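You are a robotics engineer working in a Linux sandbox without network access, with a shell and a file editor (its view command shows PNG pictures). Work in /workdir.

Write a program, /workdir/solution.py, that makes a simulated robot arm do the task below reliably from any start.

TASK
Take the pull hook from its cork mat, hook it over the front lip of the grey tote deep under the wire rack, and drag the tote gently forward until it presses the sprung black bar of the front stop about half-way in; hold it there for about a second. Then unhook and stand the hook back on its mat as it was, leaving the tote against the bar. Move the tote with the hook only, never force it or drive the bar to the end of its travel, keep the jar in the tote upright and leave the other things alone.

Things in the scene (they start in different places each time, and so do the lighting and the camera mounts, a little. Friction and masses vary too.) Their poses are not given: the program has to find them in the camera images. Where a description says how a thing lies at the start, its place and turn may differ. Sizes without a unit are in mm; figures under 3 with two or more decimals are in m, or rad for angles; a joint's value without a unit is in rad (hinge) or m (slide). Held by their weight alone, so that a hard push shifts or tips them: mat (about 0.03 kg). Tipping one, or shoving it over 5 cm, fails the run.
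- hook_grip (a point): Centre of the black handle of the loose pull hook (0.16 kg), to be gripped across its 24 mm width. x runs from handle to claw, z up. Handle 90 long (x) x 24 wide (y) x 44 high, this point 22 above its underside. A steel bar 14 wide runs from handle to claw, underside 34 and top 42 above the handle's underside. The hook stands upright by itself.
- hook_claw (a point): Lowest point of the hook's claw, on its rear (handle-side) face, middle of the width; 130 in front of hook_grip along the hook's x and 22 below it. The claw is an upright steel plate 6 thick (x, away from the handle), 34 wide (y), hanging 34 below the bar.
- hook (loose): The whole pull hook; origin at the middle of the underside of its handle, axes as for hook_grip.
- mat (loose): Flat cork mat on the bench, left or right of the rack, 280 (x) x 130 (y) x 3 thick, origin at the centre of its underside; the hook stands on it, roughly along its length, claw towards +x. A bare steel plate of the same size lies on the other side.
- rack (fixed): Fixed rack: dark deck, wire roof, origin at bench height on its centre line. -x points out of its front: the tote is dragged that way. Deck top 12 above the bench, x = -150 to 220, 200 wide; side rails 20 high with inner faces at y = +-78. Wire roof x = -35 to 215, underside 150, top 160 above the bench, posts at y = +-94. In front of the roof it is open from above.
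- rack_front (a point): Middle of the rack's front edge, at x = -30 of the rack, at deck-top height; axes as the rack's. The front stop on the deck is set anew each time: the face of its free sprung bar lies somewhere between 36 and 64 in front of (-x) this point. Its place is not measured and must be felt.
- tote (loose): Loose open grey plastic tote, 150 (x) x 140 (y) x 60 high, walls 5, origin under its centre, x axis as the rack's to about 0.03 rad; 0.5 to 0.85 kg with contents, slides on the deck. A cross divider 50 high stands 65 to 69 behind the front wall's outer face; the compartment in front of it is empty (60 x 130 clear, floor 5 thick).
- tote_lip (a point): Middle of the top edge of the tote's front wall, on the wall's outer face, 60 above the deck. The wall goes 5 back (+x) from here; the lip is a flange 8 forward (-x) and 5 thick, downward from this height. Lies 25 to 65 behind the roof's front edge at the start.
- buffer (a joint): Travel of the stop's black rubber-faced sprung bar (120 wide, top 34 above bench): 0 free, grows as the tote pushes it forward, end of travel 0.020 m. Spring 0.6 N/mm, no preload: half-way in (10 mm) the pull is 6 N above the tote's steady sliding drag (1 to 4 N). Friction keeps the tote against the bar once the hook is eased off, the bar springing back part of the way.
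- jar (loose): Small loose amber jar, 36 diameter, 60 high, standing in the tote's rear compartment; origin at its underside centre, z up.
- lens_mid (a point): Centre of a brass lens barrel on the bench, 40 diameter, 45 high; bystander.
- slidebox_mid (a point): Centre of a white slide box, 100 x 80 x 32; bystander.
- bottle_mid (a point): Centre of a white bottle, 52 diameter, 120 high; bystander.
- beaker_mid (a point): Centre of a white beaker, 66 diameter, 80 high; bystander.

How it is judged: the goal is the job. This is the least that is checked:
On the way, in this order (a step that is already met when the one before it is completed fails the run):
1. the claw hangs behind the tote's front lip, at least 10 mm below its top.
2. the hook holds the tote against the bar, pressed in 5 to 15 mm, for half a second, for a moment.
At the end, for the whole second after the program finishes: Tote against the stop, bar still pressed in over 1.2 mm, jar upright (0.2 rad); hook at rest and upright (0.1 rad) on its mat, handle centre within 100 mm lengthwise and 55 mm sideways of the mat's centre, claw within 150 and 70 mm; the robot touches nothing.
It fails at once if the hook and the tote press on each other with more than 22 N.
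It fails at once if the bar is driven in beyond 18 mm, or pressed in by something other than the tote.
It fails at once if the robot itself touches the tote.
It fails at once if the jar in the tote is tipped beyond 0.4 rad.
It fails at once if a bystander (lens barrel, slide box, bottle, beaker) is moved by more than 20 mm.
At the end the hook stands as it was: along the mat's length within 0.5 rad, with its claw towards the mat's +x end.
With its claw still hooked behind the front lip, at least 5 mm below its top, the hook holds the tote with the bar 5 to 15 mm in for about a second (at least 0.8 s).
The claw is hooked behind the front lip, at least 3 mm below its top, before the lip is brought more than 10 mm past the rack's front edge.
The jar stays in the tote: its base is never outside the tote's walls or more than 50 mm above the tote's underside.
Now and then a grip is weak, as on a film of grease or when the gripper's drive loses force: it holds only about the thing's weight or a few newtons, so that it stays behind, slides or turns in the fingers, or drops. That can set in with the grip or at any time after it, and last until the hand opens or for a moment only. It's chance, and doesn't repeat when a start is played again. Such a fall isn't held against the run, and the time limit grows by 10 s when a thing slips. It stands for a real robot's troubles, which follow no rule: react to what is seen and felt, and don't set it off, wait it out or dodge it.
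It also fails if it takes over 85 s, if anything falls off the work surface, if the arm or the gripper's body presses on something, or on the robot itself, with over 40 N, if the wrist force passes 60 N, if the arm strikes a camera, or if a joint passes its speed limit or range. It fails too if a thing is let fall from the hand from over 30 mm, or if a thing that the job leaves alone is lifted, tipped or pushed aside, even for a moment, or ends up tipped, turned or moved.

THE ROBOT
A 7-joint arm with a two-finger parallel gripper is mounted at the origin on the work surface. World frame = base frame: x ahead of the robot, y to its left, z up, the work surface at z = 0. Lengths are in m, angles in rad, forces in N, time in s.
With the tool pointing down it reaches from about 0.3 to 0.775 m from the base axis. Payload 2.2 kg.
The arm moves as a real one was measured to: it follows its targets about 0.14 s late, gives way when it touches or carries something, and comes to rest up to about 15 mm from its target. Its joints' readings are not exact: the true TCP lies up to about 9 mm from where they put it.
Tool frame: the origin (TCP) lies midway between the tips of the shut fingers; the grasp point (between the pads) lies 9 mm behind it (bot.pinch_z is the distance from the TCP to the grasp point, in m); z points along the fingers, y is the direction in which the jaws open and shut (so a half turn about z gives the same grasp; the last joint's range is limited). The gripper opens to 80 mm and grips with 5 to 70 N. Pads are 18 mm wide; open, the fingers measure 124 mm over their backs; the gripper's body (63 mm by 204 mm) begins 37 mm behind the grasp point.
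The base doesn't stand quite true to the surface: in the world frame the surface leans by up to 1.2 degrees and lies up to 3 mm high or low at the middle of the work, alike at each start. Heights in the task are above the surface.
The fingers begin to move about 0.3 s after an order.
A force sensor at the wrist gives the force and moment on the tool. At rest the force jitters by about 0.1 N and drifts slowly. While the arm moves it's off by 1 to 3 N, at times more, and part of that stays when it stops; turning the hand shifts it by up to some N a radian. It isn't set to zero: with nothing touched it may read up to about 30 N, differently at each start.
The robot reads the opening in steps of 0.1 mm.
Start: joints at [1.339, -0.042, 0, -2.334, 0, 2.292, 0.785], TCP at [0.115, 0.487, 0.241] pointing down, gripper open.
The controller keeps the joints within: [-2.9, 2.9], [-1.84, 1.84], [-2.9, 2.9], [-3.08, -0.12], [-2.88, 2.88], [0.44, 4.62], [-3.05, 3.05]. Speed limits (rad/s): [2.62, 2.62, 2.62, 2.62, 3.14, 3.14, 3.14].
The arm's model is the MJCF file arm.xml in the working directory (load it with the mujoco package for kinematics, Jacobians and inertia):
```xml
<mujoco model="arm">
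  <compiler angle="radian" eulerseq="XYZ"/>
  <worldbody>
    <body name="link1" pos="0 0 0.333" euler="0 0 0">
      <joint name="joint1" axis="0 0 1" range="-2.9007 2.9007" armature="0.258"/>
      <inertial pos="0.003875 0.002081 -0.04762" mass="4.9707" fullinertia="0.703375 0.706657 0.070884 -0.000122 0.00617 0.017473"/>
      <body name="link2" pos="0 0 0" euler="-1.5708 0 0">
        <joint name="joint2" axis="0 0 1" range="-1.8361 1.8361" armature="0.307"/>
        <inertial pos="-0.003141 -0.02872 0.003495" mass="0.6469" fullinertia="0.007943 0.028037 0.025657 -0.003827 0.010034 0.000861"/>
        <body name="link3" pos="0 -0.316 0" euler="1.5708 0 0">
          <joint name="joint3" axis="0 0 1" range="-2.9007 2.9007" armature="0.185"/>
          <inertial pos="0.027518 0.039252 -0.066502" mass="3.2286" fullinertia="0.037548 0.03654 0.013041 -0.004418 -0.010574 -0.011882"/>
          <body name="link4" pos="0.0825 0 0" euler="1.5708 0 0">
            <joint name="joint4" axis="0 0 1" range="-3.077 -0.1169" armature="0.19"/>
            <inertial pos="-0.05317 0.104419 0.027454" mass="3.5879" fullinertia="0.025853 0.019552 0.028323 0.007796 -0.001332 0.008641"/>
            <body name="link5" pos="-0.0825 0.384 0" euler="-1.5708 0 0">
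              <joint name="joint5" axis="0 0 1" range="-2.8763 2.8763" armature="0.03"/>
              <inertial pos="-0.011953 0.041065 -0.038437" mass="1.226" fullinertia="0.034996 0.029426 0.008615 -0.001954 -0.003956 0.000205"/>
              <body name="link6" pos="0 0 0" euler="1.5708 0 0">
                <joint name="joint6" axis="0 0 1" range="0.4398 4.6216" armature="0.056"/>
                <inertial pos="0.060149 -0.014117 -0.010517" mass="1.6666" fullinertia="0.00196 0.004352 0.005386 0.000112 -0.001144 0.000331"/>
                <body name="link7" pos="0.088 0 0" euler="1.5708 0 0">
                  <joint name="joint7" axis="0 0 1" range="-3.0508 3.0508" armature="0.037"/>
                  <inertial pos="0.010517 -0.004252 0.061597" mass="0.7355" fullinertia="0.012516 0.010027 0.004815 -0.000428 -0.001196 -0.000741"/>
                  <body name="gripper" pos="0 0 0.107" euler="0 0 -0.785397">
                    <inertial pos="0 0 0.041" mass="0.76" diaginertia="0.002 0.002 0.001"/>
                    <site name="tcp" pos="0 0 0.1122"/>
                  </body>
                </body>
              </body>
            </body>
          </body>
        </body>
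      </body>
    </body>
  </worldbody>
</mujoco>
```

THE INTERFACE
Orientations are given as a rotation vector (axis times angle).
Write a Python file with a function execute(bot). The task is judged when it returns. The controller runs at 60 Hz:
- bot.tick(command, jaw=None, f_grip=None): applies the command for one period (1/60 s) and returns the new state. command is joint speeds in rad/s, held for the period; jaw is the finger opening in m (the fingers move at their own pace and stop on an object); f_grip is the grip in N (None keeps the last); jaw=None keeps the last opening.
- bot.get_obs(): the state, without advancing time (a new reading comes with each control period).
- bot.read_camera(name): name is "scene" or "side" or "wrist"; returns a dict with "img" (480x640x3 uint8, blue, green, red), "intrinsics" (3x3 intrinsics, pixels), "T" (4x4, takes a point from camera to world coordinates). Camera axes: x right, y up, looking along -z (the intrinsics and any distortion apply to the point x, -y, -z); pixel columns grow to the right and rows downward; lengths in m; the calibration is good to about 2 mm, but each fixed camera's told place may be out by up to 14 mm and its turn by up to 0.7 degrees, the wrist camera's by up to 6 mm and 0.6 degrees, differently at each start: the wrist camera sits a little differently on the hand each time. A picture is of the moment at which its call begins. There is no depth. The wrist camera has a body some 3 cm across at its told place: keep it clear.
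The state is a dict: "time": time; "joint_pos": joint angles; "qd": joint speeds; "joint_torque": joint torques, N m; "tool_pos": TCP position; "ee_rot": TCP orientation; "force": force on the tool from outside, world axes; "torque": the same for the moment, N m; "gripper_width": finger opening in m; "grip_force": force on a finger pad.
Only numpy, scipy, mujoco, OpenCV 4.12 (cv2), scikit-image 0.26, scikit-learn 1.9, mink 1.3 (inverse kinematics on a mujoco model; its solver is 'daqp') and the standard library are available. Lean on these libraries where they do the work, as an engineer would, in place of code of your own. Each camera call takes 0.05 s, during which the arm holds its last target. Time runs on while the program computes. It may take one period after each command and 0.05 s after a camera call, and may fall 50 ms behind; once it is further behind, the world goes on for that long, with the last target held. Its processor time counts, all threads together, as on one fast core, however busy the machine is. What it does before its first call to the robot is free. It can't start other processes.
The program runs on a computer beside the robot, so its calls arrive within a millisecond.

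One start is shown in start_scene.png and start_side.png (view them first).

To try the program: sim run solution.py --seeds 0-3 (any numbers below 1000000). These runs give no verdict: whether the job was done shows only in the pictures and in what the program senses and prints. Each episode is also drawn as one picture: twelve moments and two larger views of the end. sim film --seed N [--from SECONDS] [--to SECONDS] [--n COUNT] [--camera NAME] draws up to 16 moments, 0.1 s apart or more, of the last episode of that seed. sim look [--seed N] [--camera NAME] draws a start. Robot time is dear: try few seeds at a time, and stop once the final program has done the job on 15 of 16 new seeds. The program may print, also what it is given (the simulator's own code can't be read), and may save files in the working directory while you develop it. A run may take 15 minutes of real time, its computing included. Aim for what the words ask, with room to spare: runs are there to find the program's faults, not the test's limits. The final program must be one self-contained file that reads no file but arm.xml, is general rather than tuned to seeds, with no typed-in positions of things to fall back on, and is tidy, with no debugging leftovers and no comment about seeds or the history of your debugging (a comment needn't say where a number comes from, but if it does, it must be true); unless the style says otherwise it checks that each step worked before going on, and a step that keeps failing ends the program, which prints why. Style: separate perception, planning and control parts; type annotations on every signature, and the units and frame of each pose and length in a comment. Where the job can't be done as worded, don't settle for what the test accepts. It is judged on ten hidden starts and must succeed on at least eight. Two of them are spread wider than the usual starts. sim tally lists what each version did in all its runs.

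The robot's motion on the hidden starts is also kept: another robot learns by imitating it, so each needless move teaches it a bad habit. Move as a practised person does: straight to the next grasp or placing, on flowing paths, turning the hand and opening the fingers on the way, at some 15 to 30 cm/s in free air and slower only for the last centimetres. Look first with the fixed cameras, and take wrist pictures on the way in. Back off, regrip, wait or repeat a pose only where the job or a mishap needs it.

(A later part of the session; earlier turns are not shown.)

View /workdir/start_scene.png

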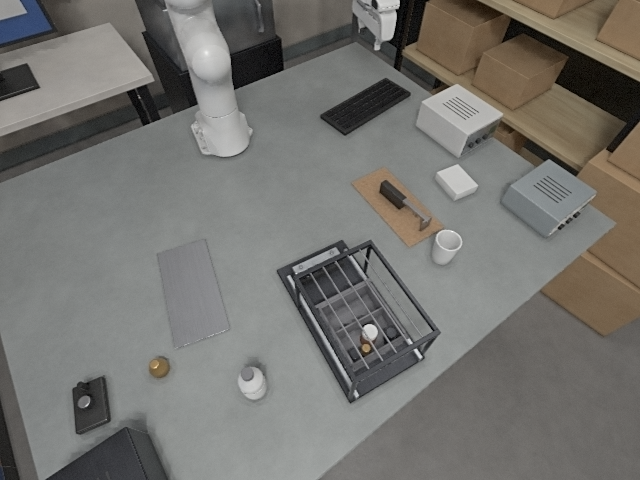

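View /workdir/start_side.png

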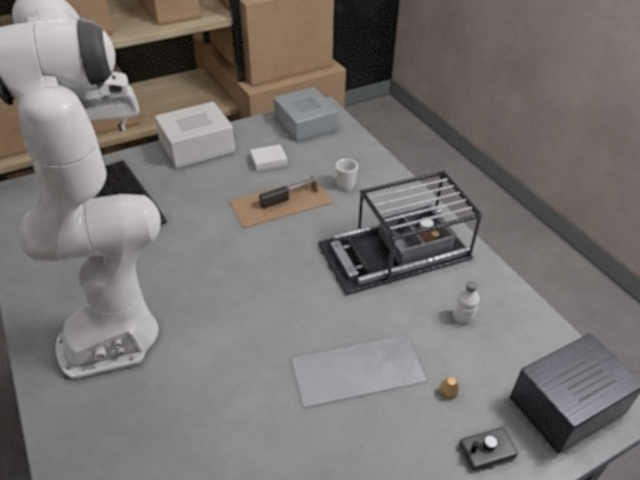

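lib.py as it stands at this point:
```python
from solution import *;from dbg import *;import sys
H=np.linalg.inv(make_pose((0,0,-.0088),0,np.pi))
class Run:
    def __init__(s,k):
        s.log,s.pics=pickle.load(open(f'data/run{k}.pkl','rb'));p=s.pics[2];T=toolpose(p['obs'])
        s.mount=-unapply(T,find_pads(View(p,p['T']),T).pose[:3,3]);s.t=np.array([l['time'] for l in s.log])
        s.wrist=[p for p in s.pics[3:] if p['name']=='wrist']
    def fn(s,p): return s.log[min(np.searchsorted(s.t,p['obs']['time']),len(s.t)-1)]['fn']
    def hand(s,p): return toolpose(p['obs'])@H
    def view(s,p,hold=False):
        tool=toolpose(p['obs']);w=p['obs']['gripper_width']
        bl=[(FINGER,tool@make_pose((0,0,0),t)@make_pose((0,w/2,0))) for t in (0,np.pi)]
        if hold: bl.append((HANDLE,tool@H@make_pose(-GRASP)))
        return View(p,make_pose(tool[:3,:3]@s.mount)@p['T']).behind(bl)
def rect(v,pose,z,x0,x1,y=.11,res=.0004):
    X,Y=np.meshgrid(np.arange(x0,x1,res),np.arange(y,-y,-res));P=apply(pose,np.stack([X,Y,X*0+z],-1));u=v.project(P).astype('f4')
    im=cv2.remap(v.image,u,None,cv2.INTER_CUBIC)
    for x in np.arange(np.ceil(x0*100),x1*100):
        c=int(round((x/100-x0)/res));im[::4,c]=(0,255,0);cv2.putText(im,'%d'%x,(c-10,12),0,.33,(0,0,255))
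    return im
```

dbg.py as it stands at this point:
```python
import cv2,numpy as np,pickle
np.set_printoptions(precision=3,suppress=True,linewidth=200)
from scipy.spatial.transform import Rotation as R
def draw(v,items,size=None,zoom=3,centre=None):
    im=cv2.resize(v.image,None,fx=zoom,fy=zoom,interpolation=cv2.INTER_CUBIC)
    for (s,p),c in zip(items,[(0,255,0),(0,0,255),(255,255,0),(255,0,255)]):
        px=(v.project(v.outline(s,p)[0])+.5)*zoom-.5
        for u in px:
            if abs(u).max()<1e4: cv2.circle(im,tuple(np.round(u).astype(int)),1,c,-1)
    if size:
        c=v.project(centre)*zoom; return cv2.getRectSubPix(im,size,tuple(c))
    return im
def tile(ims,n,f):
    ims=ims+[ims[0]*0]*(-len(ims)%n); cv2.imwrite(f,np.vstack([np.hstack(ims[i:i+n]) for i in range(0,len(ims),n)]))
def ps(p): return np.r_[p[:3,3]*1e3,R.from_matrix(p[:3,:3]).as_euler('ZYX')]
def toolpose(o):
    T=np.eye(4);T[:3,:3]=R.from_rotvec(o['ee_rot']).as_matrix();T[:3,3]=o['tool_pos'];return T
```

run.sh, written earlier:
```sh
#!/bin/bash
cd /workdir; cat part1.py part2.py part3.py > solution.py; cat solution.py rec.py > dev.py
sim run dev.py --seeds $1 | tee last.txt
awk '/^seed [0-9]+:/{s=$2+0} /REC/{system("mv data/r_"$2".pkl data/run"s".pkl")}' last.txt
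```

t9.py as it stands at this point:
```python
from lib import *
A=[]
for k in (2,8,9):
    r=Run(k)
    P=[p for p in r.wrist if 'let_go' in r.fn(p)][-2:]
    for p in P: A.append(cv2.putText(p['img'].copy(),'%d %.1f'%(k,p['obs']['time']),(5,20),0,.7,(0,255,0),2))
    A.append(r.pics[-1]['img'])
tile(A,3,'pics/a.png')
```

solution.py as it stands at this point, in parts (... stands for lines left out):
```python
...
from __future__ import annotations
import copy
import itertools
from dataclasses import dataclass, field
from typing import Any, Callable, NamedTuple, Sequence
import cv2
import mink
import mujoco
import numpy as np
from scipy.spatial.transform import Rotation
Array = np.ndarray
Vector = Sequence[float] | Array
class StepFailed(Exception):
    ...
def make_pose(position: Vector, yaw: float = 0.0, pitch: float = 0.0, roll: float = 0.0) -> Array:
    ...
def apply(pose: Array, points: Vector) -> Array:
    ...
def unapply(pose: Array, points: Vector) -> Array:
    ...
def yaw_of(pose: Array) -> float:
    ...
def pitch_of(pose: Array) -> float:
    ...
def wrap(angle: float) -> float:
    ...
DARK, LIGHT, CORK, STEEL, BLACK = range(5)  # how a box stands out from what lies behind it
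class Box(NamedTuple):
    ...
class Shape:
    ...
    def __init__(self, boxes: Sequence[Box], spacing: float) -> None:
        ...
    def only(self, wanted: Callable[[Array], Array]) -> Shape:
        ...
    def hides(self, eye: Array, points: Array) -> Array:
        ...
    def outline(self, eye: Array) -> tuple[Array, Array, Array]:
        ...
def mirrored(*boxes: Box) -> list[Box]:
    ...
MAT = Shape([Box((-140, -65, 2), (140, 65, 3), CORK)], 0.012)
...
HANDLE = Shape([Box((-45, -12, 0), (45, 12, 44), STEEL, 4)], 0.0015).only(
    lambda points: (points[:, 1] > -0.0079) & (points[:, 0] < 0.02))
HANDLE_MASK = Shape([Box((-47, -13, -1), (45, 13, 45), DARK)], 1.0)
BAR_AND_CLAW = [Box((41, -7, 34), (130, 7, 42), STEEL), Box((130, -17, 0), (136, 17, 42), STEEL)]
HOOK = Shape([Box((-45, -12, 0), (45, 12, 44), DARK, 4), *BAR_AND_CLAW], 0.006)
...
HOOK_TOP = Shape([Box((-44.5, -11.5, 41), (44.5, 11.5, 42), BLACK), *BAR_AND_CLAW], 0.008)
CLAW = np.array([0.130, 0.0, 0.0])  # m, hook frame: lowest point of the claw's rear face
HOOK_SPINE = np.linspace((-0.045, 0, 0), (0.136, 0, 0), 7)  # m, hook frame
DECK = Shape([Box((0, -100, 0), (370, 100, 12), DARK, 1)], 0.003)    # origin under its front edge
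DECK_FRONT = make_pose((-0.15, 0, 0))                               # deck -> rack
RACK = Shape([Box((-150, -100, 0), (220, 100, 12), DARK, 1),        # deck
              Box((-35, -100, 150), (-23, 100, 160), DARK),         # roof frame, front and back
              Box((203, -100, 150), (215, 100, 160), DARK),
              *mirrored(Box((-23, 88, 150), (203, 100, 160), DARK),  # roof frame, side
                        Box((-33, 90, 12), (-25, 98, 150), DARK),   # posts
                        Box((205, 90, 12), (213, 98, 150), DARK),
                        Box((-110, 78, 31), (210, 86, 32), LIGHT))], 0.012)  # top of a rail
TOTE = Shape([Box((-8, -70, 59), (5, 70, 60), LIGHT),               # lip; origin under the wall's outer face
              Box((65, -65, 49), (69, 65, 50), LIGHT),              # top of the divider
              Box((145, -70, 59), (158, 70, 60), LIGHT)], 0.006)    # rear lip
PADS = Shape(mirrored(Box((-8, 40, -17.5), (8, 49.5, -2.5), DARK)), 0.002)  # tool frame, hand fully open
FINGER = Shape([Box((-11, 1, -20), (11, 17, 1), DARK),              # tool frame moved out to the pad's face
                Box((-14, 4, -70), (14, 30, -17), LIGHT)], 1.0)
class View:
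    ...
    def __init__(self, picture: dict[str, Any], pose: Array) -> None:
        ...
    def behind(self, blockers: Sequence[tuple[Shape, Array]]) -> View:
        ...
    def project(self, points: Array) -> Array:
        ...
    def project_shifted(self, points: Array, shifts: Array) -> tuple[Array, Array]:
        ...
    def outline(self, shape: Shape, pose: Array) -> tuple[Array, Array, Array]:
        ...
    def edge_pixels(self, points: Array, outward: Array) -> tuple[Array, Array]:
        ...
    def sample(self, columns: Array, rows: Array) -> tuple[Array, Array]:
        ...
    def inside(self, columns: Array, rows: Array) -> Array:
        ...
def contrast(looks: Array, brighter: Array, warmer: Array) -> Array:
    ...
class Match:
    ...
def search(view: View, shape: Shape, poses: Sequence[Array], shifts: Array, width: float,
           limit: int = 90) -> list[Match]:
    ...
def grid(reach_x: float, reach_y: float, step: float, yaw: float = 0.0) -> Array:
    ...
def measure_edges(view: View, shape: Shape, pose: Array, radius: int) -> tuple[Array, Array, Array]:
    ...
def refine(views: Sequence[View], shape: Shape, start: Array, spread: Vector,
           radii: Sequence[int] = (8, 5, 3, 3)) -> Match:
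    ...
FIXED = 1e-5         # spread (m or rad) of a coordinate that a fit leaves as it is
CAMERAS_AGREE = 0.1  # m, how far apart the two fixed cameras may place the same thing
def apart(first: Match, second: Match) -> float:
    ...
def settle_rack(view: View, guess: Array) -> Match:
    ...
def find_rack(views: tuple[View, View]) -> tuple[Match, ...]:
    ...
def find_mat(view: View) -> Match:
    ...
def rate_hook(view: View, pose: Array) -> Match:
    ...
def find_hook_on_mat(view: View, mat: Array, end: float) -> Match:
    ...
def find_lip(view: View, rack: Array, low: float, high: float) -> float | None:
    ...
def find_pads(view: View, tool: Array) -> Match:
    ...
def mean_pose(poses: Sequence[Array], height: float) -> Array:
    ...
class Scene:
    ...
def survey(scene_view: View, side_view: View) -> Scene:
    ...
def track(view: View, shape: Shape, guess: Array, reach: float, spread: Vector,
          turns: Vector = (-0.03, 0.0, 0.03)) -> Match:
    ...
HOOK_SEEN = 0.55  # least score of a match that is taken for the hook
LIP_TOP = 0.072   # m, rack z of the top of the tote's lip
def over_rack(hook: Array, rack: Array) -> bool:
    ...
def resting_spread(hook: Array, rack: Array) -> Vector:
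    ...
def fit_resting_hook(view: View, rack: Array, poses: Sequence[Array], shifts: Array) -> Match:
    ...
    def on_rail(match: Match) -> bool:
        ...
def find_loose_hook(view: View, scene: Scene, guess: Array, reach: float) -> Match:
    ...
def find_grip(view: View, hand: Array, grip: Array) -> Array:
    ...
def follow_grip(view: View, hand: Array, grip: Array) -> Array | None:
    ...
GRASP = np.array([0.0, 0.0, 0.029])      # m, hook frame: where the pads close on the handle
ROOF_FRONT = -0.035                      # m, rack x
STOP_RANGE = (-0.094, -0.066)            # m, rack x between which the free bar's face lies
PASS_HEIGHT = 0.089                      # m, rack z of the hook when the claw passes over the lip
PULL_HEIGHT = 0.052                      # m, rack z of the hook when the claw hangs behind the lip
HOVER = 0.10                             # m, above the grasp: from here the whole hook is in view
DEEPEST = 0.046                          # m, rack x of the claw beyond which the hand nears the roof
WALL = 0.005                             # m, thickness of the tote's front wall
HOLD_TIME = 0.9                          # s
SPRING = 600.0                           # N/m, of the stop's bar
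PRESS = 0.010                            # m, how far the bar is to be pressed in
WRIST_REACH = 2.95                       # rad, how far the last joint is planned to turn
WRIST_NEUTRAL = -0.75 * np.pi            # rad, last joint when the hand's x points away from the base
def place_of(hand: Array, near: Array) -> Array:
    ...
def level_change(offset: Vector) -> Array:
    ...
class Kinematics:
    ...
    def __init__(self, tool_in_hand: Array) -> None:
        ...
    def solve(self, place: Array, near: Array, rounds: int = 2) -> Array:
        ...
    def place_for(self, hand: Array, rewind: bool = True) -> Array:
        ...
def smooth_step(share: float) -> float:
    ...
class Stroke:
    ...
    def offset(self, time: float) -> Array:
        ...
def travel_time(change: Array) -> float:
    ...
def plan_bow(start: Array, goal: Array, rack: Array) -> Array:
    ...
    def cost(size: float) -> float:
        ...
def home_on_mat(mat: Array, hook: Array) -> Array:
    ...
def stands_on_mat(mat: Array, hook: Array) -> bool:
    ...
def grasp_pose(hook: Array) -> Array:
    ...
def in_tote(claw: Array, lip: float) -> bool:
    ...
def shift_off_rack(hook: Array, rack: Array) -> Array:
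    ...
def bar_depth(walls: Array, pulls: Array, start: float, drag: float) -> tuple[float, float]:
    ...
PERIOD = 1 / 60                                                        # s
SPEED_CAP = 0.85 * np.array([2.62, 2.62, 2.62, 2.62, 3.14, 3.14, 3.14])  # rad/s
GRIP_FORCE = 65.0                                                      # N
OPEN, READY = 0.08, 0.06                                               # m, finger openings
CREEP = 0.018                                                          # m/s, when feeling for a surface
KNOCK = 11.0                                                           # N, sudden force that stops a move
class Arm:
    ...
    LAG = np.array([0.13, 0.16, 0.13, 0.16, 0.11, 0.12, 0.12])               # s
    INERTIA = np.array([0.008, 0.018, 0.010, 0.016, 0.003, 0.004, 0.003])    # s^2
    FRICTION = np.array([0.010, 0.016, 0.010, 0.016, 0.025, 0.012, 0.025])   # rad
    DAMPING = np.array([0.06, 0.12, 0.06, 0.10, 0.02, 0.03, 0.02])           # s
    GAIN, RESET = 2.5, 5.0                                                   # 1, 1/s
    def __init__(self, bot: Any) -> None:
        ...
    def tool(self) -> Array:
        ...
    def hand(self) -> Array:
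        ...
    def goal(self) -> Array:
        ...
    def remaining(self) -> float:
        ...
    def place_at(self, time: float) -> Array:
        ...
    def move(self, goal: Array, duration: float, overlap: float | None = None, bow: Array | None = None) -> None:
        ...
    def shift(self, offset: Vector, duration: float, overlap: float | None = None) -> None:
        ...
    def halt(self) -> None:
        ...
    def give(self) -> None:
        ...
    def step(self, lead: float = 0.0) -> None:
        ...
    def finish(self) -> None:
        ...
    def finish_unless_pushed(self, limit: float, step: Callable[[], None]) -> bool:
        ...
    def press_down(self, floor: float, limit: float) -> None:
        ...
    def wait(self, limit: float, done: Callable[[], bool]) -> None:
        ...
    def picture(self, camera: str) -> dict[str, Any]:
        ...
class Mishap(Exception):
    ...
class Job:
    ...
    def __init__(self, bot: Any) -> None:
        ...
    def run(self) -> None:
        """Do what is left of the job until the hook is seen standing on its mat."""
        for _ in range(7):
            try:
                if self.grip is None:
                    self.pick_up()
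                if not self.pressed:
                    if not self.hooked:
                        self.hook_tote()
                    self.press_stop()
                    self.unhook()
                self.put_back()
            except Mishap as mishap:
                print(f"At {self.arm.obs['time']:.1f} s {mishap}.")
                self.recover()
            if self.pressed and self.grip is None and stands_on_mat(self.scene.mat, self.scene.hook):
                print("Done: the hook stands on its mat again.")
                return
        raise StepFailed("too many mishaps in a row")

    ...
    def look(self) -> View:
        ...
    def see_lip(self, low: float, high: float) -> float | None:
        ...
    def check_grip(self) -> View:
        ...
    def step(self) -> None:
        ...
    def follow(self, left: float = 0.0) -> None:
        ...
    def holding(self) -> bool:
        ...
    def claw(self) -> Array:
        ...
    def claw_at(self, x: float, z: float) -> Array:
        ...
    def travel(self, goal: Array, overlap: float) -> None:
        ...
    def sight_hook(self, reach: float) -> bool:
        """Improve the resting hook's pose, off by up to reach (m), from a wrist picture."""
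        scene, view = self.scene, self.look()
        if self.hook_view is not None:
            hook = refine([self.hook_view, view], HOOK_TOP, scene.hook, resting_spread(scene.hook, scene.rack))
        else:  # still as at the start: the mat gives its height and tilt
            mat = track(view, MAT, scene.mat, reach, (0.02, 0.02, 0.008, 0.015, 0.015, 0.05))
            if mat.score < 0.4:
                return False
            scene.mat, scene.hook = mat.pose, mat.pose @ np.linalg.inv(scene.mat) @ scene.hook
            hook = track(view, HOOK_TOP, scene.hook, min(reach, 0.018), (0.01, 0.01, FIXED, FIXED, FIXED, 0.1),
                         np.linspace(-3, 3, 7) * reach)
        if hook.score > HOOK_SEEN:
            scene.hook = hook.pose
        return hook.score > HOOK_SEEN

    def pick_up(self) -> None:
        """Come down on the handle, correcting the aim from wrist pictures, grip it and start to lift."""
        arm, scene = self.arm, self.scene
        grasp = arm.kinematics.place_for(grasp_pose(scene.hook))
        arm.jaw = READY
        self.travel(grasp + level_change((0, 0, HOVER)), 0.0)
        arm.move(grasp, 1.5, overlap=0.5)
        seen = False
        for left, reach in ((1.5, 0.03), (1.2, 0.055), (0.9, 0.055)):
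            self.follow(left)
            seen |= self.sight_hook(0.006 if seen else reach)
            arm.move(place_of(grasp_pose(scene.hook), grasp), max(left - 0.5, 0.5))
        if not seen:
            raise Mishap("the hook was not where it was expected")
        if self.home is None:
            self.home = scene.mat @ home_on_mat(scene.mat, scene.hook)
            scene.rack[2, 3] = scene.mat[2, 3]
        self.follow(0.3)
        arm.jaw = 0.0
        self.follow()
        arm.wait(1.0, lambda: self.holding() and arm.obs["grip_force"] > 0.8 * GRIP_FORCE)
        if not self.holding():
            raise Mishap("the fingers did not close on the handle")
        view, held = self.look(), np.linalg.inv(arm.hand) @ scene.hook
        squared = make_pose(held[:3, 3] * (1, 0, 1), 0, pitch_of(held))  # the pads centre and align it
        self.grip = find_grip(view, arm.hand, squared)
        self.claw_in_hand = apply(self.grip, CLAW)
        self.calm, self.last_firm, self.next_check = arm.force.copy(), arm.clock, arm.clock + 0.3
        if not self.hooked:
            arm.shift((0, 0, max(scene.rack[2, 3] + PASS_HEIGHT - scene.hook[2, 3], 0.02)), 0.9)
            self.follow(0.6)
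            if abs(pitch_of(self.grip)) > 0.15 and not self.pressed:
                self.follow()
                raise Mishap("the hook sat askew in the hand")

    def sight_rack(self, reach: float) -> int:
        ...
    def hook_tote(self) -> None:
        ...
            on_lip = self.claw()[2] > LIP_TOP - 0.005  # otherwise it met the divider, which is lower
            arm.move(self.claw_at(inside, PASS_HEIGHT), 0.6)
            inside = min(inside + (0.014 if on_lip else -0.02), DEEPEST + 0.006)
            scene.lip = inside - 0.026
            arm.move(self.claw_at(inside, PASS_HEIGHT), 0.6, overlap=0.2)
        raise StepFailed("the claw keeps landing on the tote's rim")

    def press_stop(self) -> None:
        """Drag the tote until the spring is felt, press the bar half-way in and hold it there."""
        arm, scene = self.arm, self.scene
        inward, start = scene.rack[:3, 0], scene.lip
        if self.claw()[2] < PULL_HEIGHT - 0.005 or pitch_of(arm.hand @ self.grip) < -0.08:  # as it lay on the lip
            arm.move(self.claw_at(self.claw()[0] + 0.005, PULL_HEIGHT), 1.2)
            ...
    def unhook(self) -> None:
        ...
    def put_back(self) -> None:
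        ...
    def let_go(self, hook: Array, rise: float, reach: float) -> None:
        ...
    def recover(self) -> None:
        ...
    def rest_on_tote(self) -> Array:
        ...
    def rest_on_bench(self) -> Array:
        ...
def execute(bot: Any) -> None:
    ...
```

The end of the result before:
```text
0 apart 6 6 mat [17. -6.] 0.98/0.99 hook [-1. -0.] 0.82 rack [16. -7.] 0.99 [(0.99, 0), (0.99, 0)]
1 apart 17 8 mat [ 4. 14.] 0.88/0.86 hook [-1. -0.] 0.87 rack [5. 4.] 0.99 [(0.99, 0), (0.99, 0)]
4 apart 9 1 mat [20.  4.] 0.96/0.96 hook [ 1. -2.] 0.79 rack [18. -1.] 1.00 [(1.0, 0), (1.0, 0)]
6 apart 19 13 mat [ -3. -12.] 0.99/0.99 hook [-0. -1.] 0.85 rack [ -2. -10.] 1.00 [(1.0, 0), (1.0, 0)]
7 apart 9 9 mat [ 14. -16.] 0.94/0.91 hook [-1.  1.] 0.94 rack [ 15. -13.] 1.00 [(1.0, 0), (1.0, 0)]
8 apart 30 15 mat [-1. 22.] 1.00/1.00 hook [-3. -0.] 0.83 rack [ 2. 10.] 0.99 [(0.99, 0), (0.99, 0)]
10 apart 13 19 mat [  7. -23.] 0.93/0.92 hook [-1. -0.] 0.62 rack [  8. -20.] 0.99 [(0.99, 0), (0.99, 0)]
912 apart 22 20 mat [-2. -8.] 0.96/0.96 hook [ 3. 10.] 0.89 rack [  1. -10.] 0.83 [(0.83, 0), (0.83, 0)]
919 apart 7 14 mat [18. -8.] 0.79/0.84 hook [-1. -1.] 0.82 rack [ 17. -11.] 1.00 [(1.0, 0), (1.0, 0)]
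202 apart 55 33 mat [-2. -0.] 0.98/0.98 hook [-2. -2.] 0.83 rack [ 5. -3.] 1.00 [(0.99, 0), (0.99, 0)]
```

```bash
cd /workdir && python - <<'E'
q=open('part3.py').read()
q=q.replace('''            scene.mat, scene.hook = mat.pose,''','''            scene.rack[:3, 3] += mat.pose[:3, 3] - scene.mat[:3, 3]  # the fixed cameras misplace both alike
            scene.mat, scene.hook = mat.pose,''')
q=q.replace("            scene.rack[2, 3] = scene.mat[2, 3]\n","")
open('part3.py','w').write(q)
E
cat part1.py part2.py part3.py > solution.py; awk 'length>120{print FNR}' solution.py; sim run solution.py --seeds 300-305 | grep -v drawn
```

```text
seed 300: ran (18.95 s, 0.5 s of it while the program computed)
  peaks (forces smoothed over 0.04 s; joint_speed as a share of its limit): {'wrist_N': 8.8, 'joint_speed': 0.76}
  printed:
    Held the tote against the bar with 7.9 N; its sliding drag was 2.7 N.
    Done: the hook stands on its mat again.
seed 301: ran (17.97 s, 0.51 s of it while the program computed)
  peaks (forces smoothed over 0.04 s; joint_speed as a share of its limit): {'wrist_N': 9.36, 'joint_speed': 0.79}
  printed:
    Held the tote against the bar with 8.3 N; its sliding drag was 3.3 N.
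    Done: the hook stands on its mat again.
seed 302: ran (22.07 s, 0.54 s of it while the program computed)
  peaks (forces smoothed over 0.04 s; joint_speed as a share of its limit): {'wrist_N': 9.65, 'joint_speed': 0.83}
  printed:
    Held the tote against the bar with 9.2 N; its sliding drag was 3.9 N.
    Done: the hook stands on its mat again.
seed 303: ran (20.54 s, 0.49 s of it while the program computed)
  peaks (forces smoothed over 0.04 s; joint_speed as a share of its limit): {'wrist_N': 8.88, 'joint_speed': 0.72}
  printed:
    Held the tote against the bar with 8.0 N; its sliding drag was 3.0 N.
    Done: the hook stands on its mat again.
seed 304: ran (21.42 s, 0.45 s of it while the program computed)
  peaks (forces smoothed over 0.04 s; joint_speed as a share of its limit): {'wrist_N': 12.08, 'joint_speed': 0.74}
  printed:
    Held the tote against the bar with 13.0 N; its sliding drag was 4.0 N.
    Done: the hook stands on its mat again.
seed 305: ran (19.41 s, 0.42 s of it while the program computed)
  peaks (forces smoothed over 0.04 s; joint_speed as a share of its limit): {'wrist_N': 8.73, 'joint_speed': 0.82}
  printed:
    Held the tote against the bar with 8.1 N; its sliding drag was 3.1 N.
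    Done: the hook stands on its mat again.
6 run
```

```bash
cd /workdir && ./run.sh 304 | grep -v drawn; cat > t15.py <<'E'
from lib import *
import matplotlib;matplotlib.use('Agg');import matplotlib.pyplot as plt
E
python - <<'E'
from lib import *
im=np.full((900,1500,3),255,np.uint8)
for i,k in enumerate((304,202,4,7,0,10)):
    r=Run(k);L=[l for l in r.log if 'press_stop' in l['fn'] or 'unhook' in l['fn']]
    H0=[toolpose(l)@H for l in L];ax=H0[0][:3,0]
    x=np.array([(h[:3,3]-H0[0][:3,3])@ax for h in H0])*1e3;f=np.array([(l['force']-L[0]['force'])@ax for l in L]);z=np.array([(l['force']-L[0]['force'])[2] for l in L])
    ox,oy=(i%2)*750+40,(i//2)*300+230
    for n in range(-4,15,2): cv2.line(im,(ox,oy-n*15),(ox+700,oy-n*15),(220,220,220));cv2.putText(im,str(n),(ox-25,oy-n*15),0,.4,(0,0,0))
    for n in range(0,140,10): cv2.line(im,(ox+n*5,oy+60),(ox+n*5,oy-210),(220,220,220))
    for y,c in((f,(0,0,255)),(z,(255,0,0))): cv2.polylines(im,[np.c_[ox+(x-x.min())*5,oy-y*15].astype(np.int32)],0,c)
    cv2.putText(im,str(k),(ox+600,oy-180),0,.7,(0,0,0))
cv2.imwrite('pics/a.png',im)
E
```

View /workdir/pics/a.png

```text
seed 304: ran (21.83 s, 0.53 s of it while the program computed)
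  peaks (forces smoothed over 0.04 s; joint_speed as a share of its limit): {'wrist_N': 10.09, 'joint_speed': 0.74}
  printed:
    DBG grip [ -0.65   -0.024 -29.235   0.      0.004   0.   ]
    Held the tote against the bar with 9.7 N; its sliding drag was 4.0 N.
    DBG lip -0.0937810270055868 -0.09678102700558673
    DBG loose 0.79 rack [-256.577 -406.118    7.023    0.005   -0.001   -0.009] mat [-35.772 -11.101  -0.005] lip -0.097
    Done: the hook stands on its mat again.
    REC b7b3b5
1 run
```

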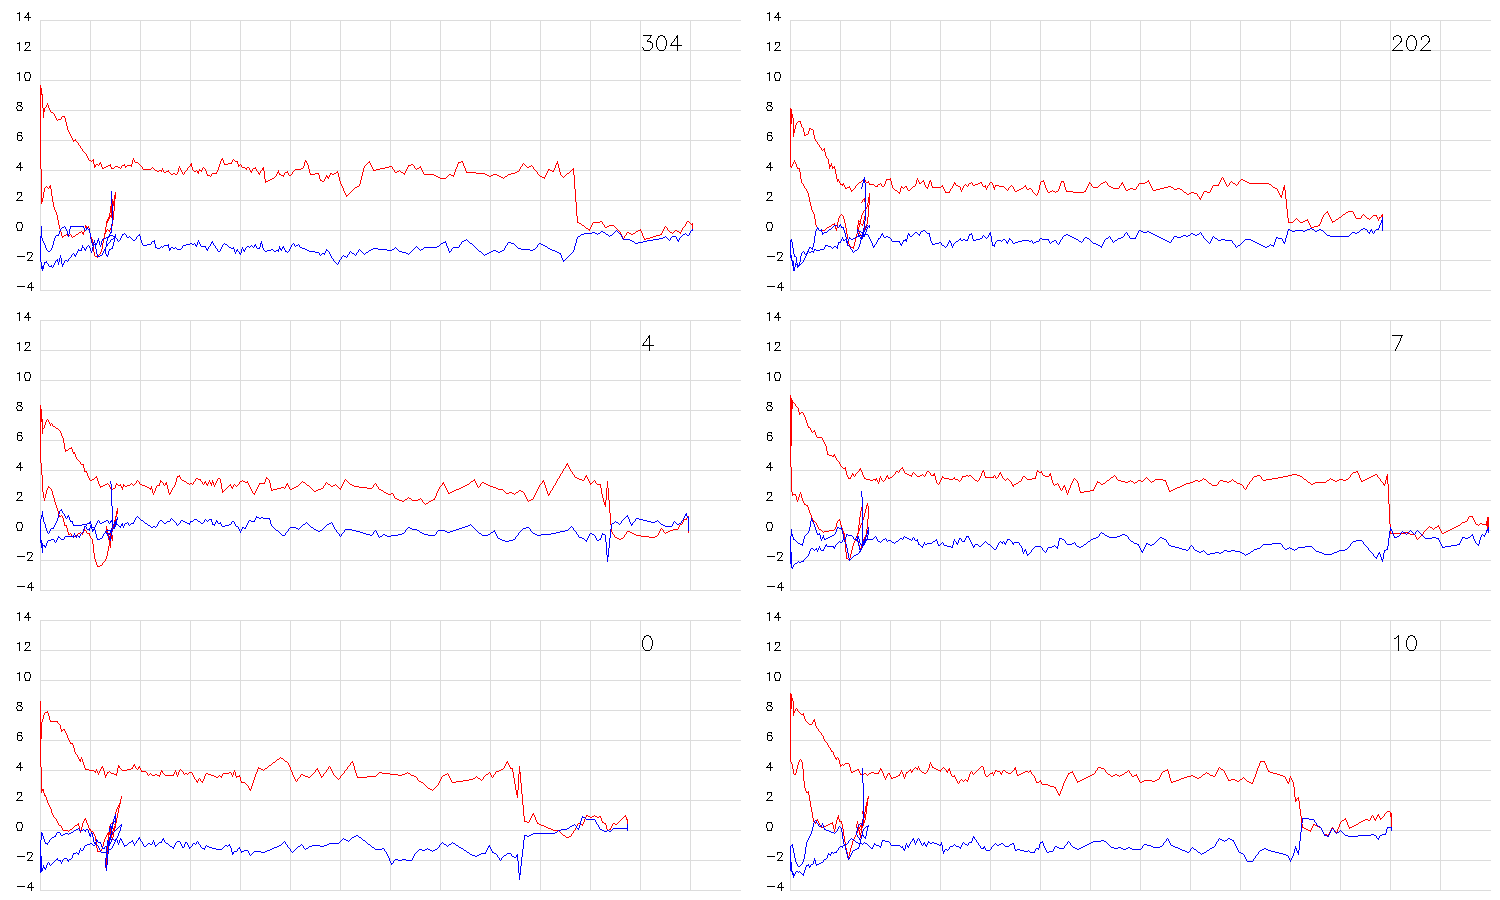

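```bash
cd /workdir && cmp <(cat part1.py part2.py part3.py) solution.py; sim run solution.py --seeds 306-310 | grep -v drawn;  ls pics/film_*_30[0-9].png; cp $(ls pics/film_*_304.png | head -1) pics/b.png
```

View /workdir/pics/b.png

```text
seed 306: ran (18.27 s, 0.49 s of it while the program computed)
  peaks (forces smoothed over 0.04 s; joint_speed as a share of its limit): {'wrist_N': 10.72, 'joint_speed': 0.8}
  printed:
    Held the tote against the bar with 9.8 N; its sliding drag was 4.0 N.
    Done: the hook stands on its mat again.
seed 307: ran (19.15 s, 0.5 s of it while the program computed)
  peaks (forces smoothed over 0.04 s; joint_speed as a share of its limit): {'wrist_N': 9.53, 'joint_speed': 0.78}
  printed:
    Held the tote against the bar with 8.9 N; its sliding drag was 3.6 N.
    Done: the hook stands on its mat again.
seed 308: ran (21.46 s, 0.51 s of it while the program computed)
  peaks (forces smoothed over 0.04 s; joint_speed as a share of its limit): {'wrist_N': 10.14, 'joint_speed': 0.73}
  printed:
    Held the tote against the bar with 10.0 N; its sliding drag was 3.9 N.
    Done: the hook stands on its mat again.
seed 309: ran (20.72 s, 0.48 s of it while the program computed)
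  peaks (forces smoothed over 0.04 s; joint_speed as a share of its limit): {'wrist_N': 9.72, 'joint_speed': 0.77}
  printed:
    Held the tote against the bar with 9.4 N; its sliding drag was 4.0 N.
    Done: the hook stands on its mat again.
seed 310: ran (18.93 s, 0.48 s of it while the program computed)
  peaks (forces smoothed over 0.04 s; joint_speed as a share of its limit): {'wrist_N': 10.01, 'joint_speed': 0.79}
  printed:
    Held the tote against the bar with 9.4 N; its sliding drag was 4.0 N.
    Done: the hook stands on its mat again.
5 run
pics/film_69_300.png
pics/film_69_301.png
pics/film_69_302.png
pics/film_69_303.png
pics/film_69_304.png
pics/film_69_305.png
pics/film_70_304.png
pics/film_75_306.png
pics/film_75_307.png
pics/film_75_308.png
pics/film_75_309.png
```

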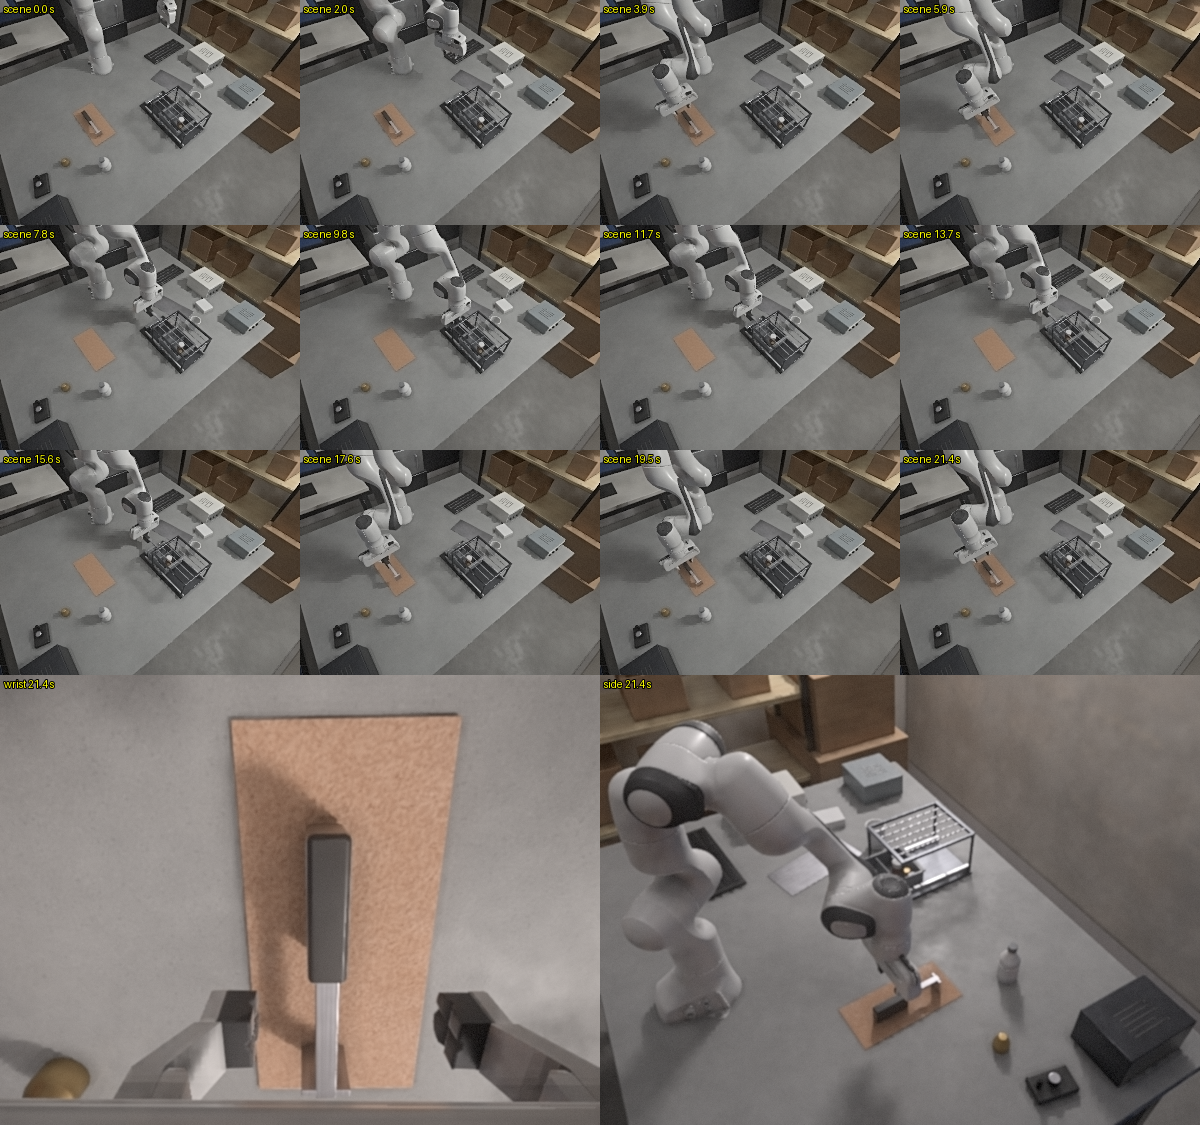

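```bash
cd /workdir && sim run solution.py --seeds 311-315 | grep -v drawn; sim tally | tail -8; python - <<'E'
from dbg import *;import glob
A=[]
for s in range(300,316):
    im=cv2.imread(sorted(glob.glob(f'pics/film_*_{s}.png'))[0])[675:]
    A.append(cv2.putText(np.hstack([cv2.resize(im[:,130:530],(240,270),interpolation=cv2.INTER_AREA),im[100:370,740:1060]]),str(s),(5,20),0,.7,(0,255,0),2))
tile(A,4,'pics/a.png')
E
```

View /workdir/pics/a.png

```text
seed 311: ran (21.22 s, 0.54 s of it while the program computed)
  peaks (forces smoothed over 0.04 s; joint_speed as a share of its limit): {'wrist_N': 9.38, 'joint_speed': 0.68}
  printed:
    Held the tote against the bar with 8.5 N; its sliding drag was 3.6 N.
    Done: the hook stands on its mat again.
seed 312: ran (23.66 s, 0.54 s of it while the program computed)
  peaks (forces smoothed over 0.04 s; joint_speed as a share of its limit): {'wrist_N': 9.29, 'joint_speed': 0.61}
  printed:
    Held the tote against the bar with 8.5 N; its sliding drag was 3.7 N.
    Done: the hook stands on its mat again.
seed 313: ran (21.62 s, 0.53 s of it while the program computed)
  peaks (forces smoothed over 0.04 s; joint_speed as a share of its limit): {'wrist_N': 9.53, 'joint_speed': 0.84}
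  printed:
    Held the tote against the bar with 8.8 N; its sliding drag was 3.8 N.
    Done: the hook stands on its mat again.
seed 314: ran (19.75 s, 0.53 s of it while the program computed)
  peaks (forces smoothed over 0.04 s; joint_speed as a share of its limit): {'wrist_N': 10.06, 'joint_speed': 0.8}
  printed:
    Held the tote against the bar with 9.5 N; its sliding drag was 4.0 N.
    Done: the hook stands on its mat again.
seed 315: ran (26.48 s, 0.48 s of it while the program computed)
  peaks (forces smoothed over 0.04 s; joint_speed as a share of its limit): {'wrist_N': 18.74, 'joint_speed': 0.81}
  printed:
    At 5.6 s the hook slipped in the fingers.
    Held the tote against the bar with 8.6 N; its sliding drag was 3.3 N.
    Done: the hook stands on its mat again.
5 run
version 9, dev.py: 2 runs, on seeds 9; peak wrist force 28 N, highest fall 24 mm, largest shift of a thing to be left alone 0 mm
version 10, dev.py: 3 runs, on seeds 3,5,9; peak wrist force 32 N, highest fall 62 mm, largest shift of a thing to be left alone 0 mm
version 11, dev.py: 2 runs, on seeds 5,9; peak wrist force 12 N, highest fall 24 mm, largest shift of a thing to be left alone 0 mm
version 12, solution.py: 10 runs, on seeds 100-109; peak wrist force 15 N, highest fall 0 mm, largest shift of a thing to be left alone 0 mm
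version 13, solution.py: 6 runs, on seeds 200-205; peak wrist force 11 N, highest fall 1 mm, largest shift of a thing to be left alone 0 mm
version 14, dev.py: 1 runs, on seeds 202; peak wrist force 8 N, highest fall 0 mm, largest shift of a thing to be left alone 0 mm
version 15, solution.py as it stands: 16 runs, on seeds 300-315; peak wrist force 19 N, highest fall 1 mm, largest shift of a thing to be left alone 0 mm
version 16, dev.py: 1 runs, on seeds 304; peak wrist force 10 N, highest fall 0 mm, largest shift of a thing to be left alone 0 mm
```

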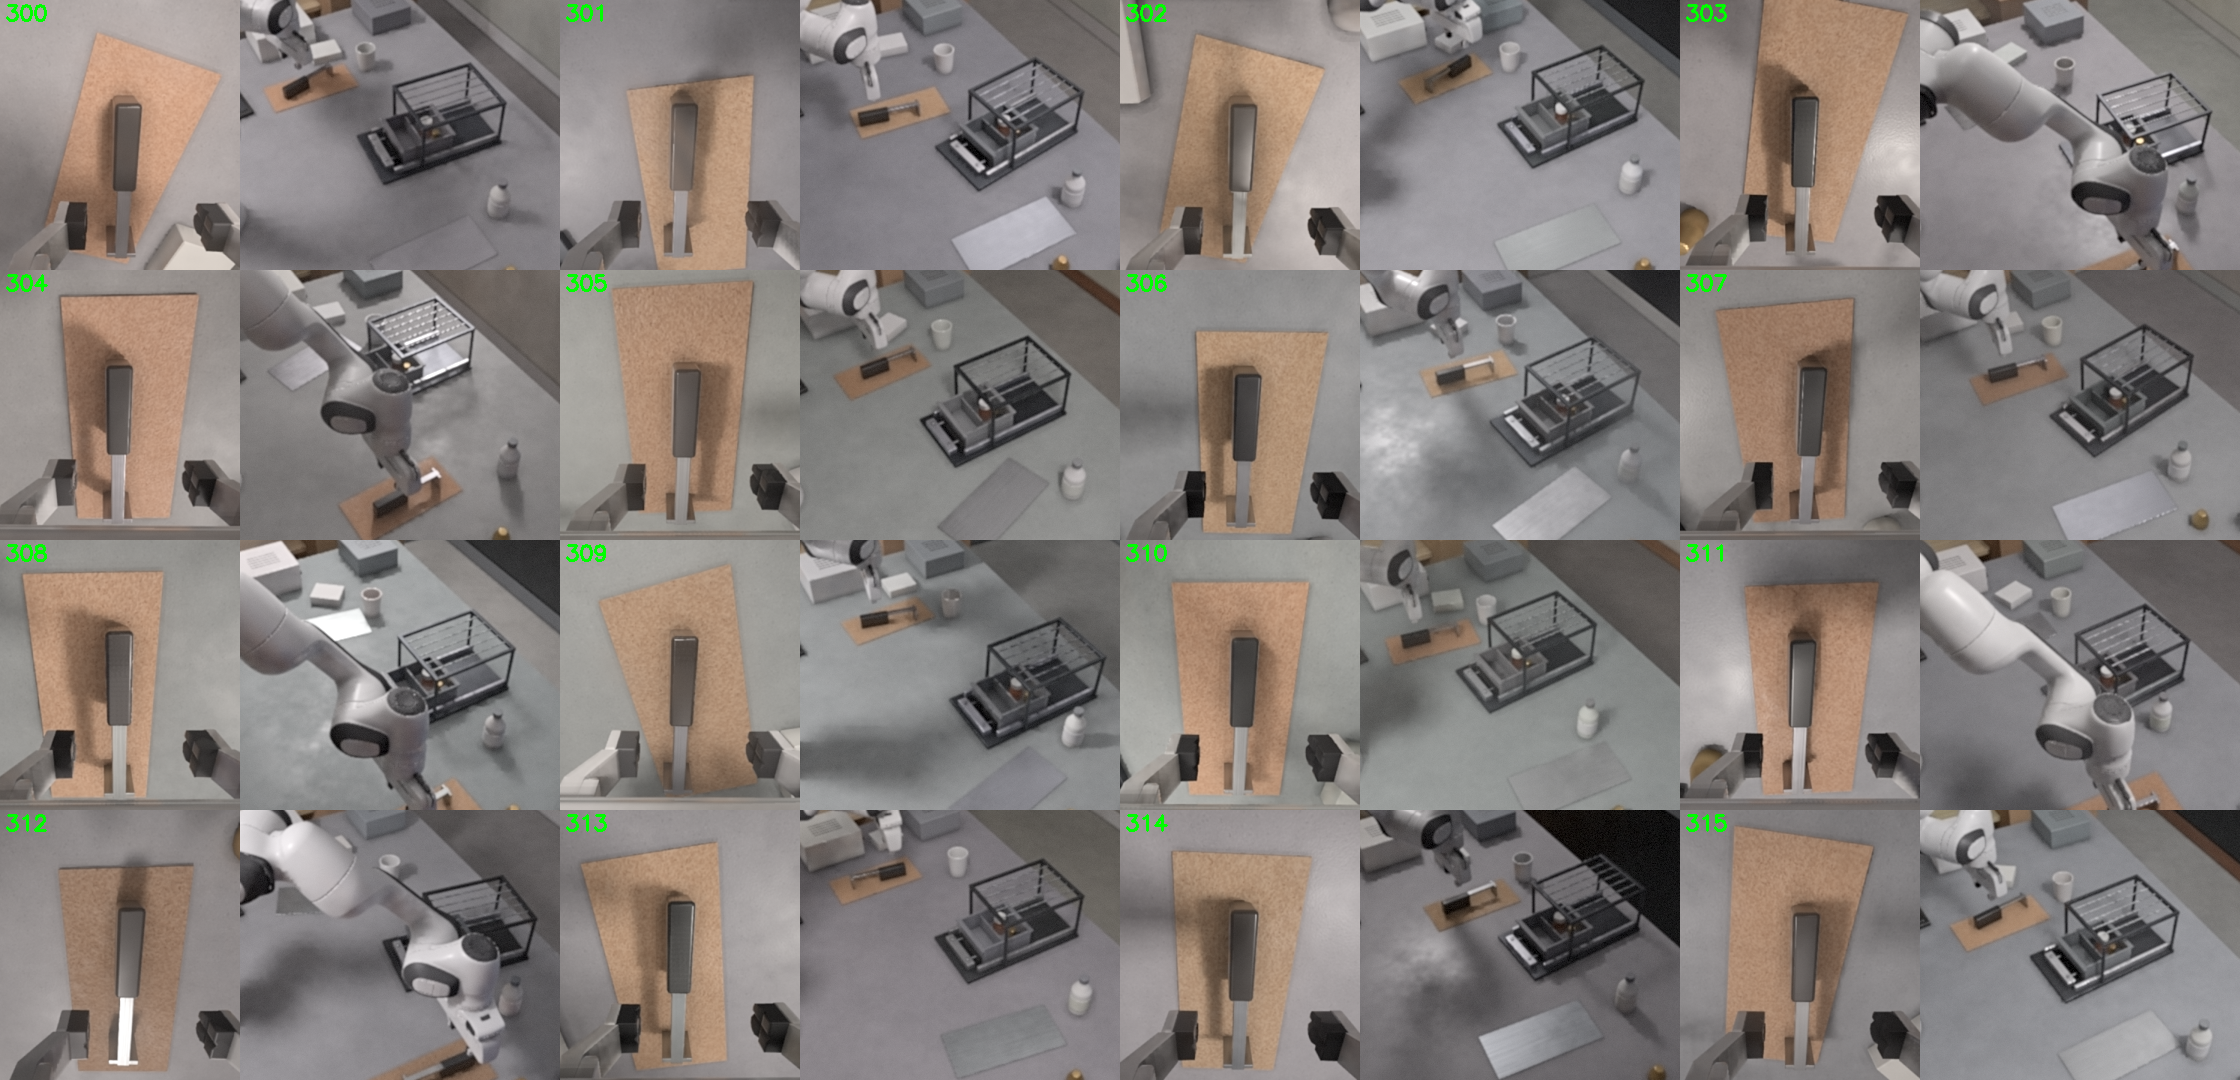

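```bash
cd /workdir && f=$(sim film --seed 315 --from 5 --to 10.2 --n 16 --camera wrist | awk '{print $2}'); cp $f pics/b.png; grep -n -i -E "DBG|seed|debug|open\(" solution.py; cmp <(cat part1.py part2.py part3.py) solution.py && echo same
```

View /workdir/pics/b.png

```text
same
```

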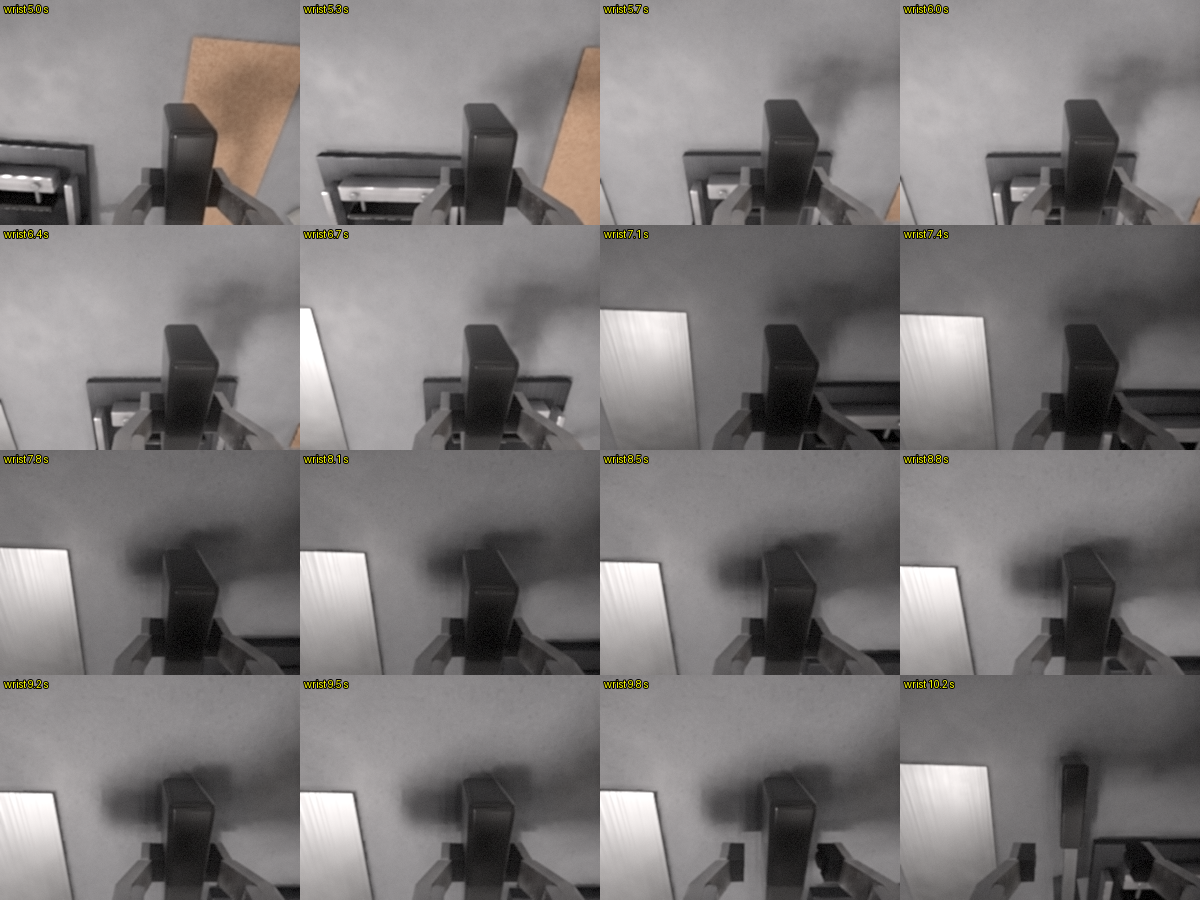

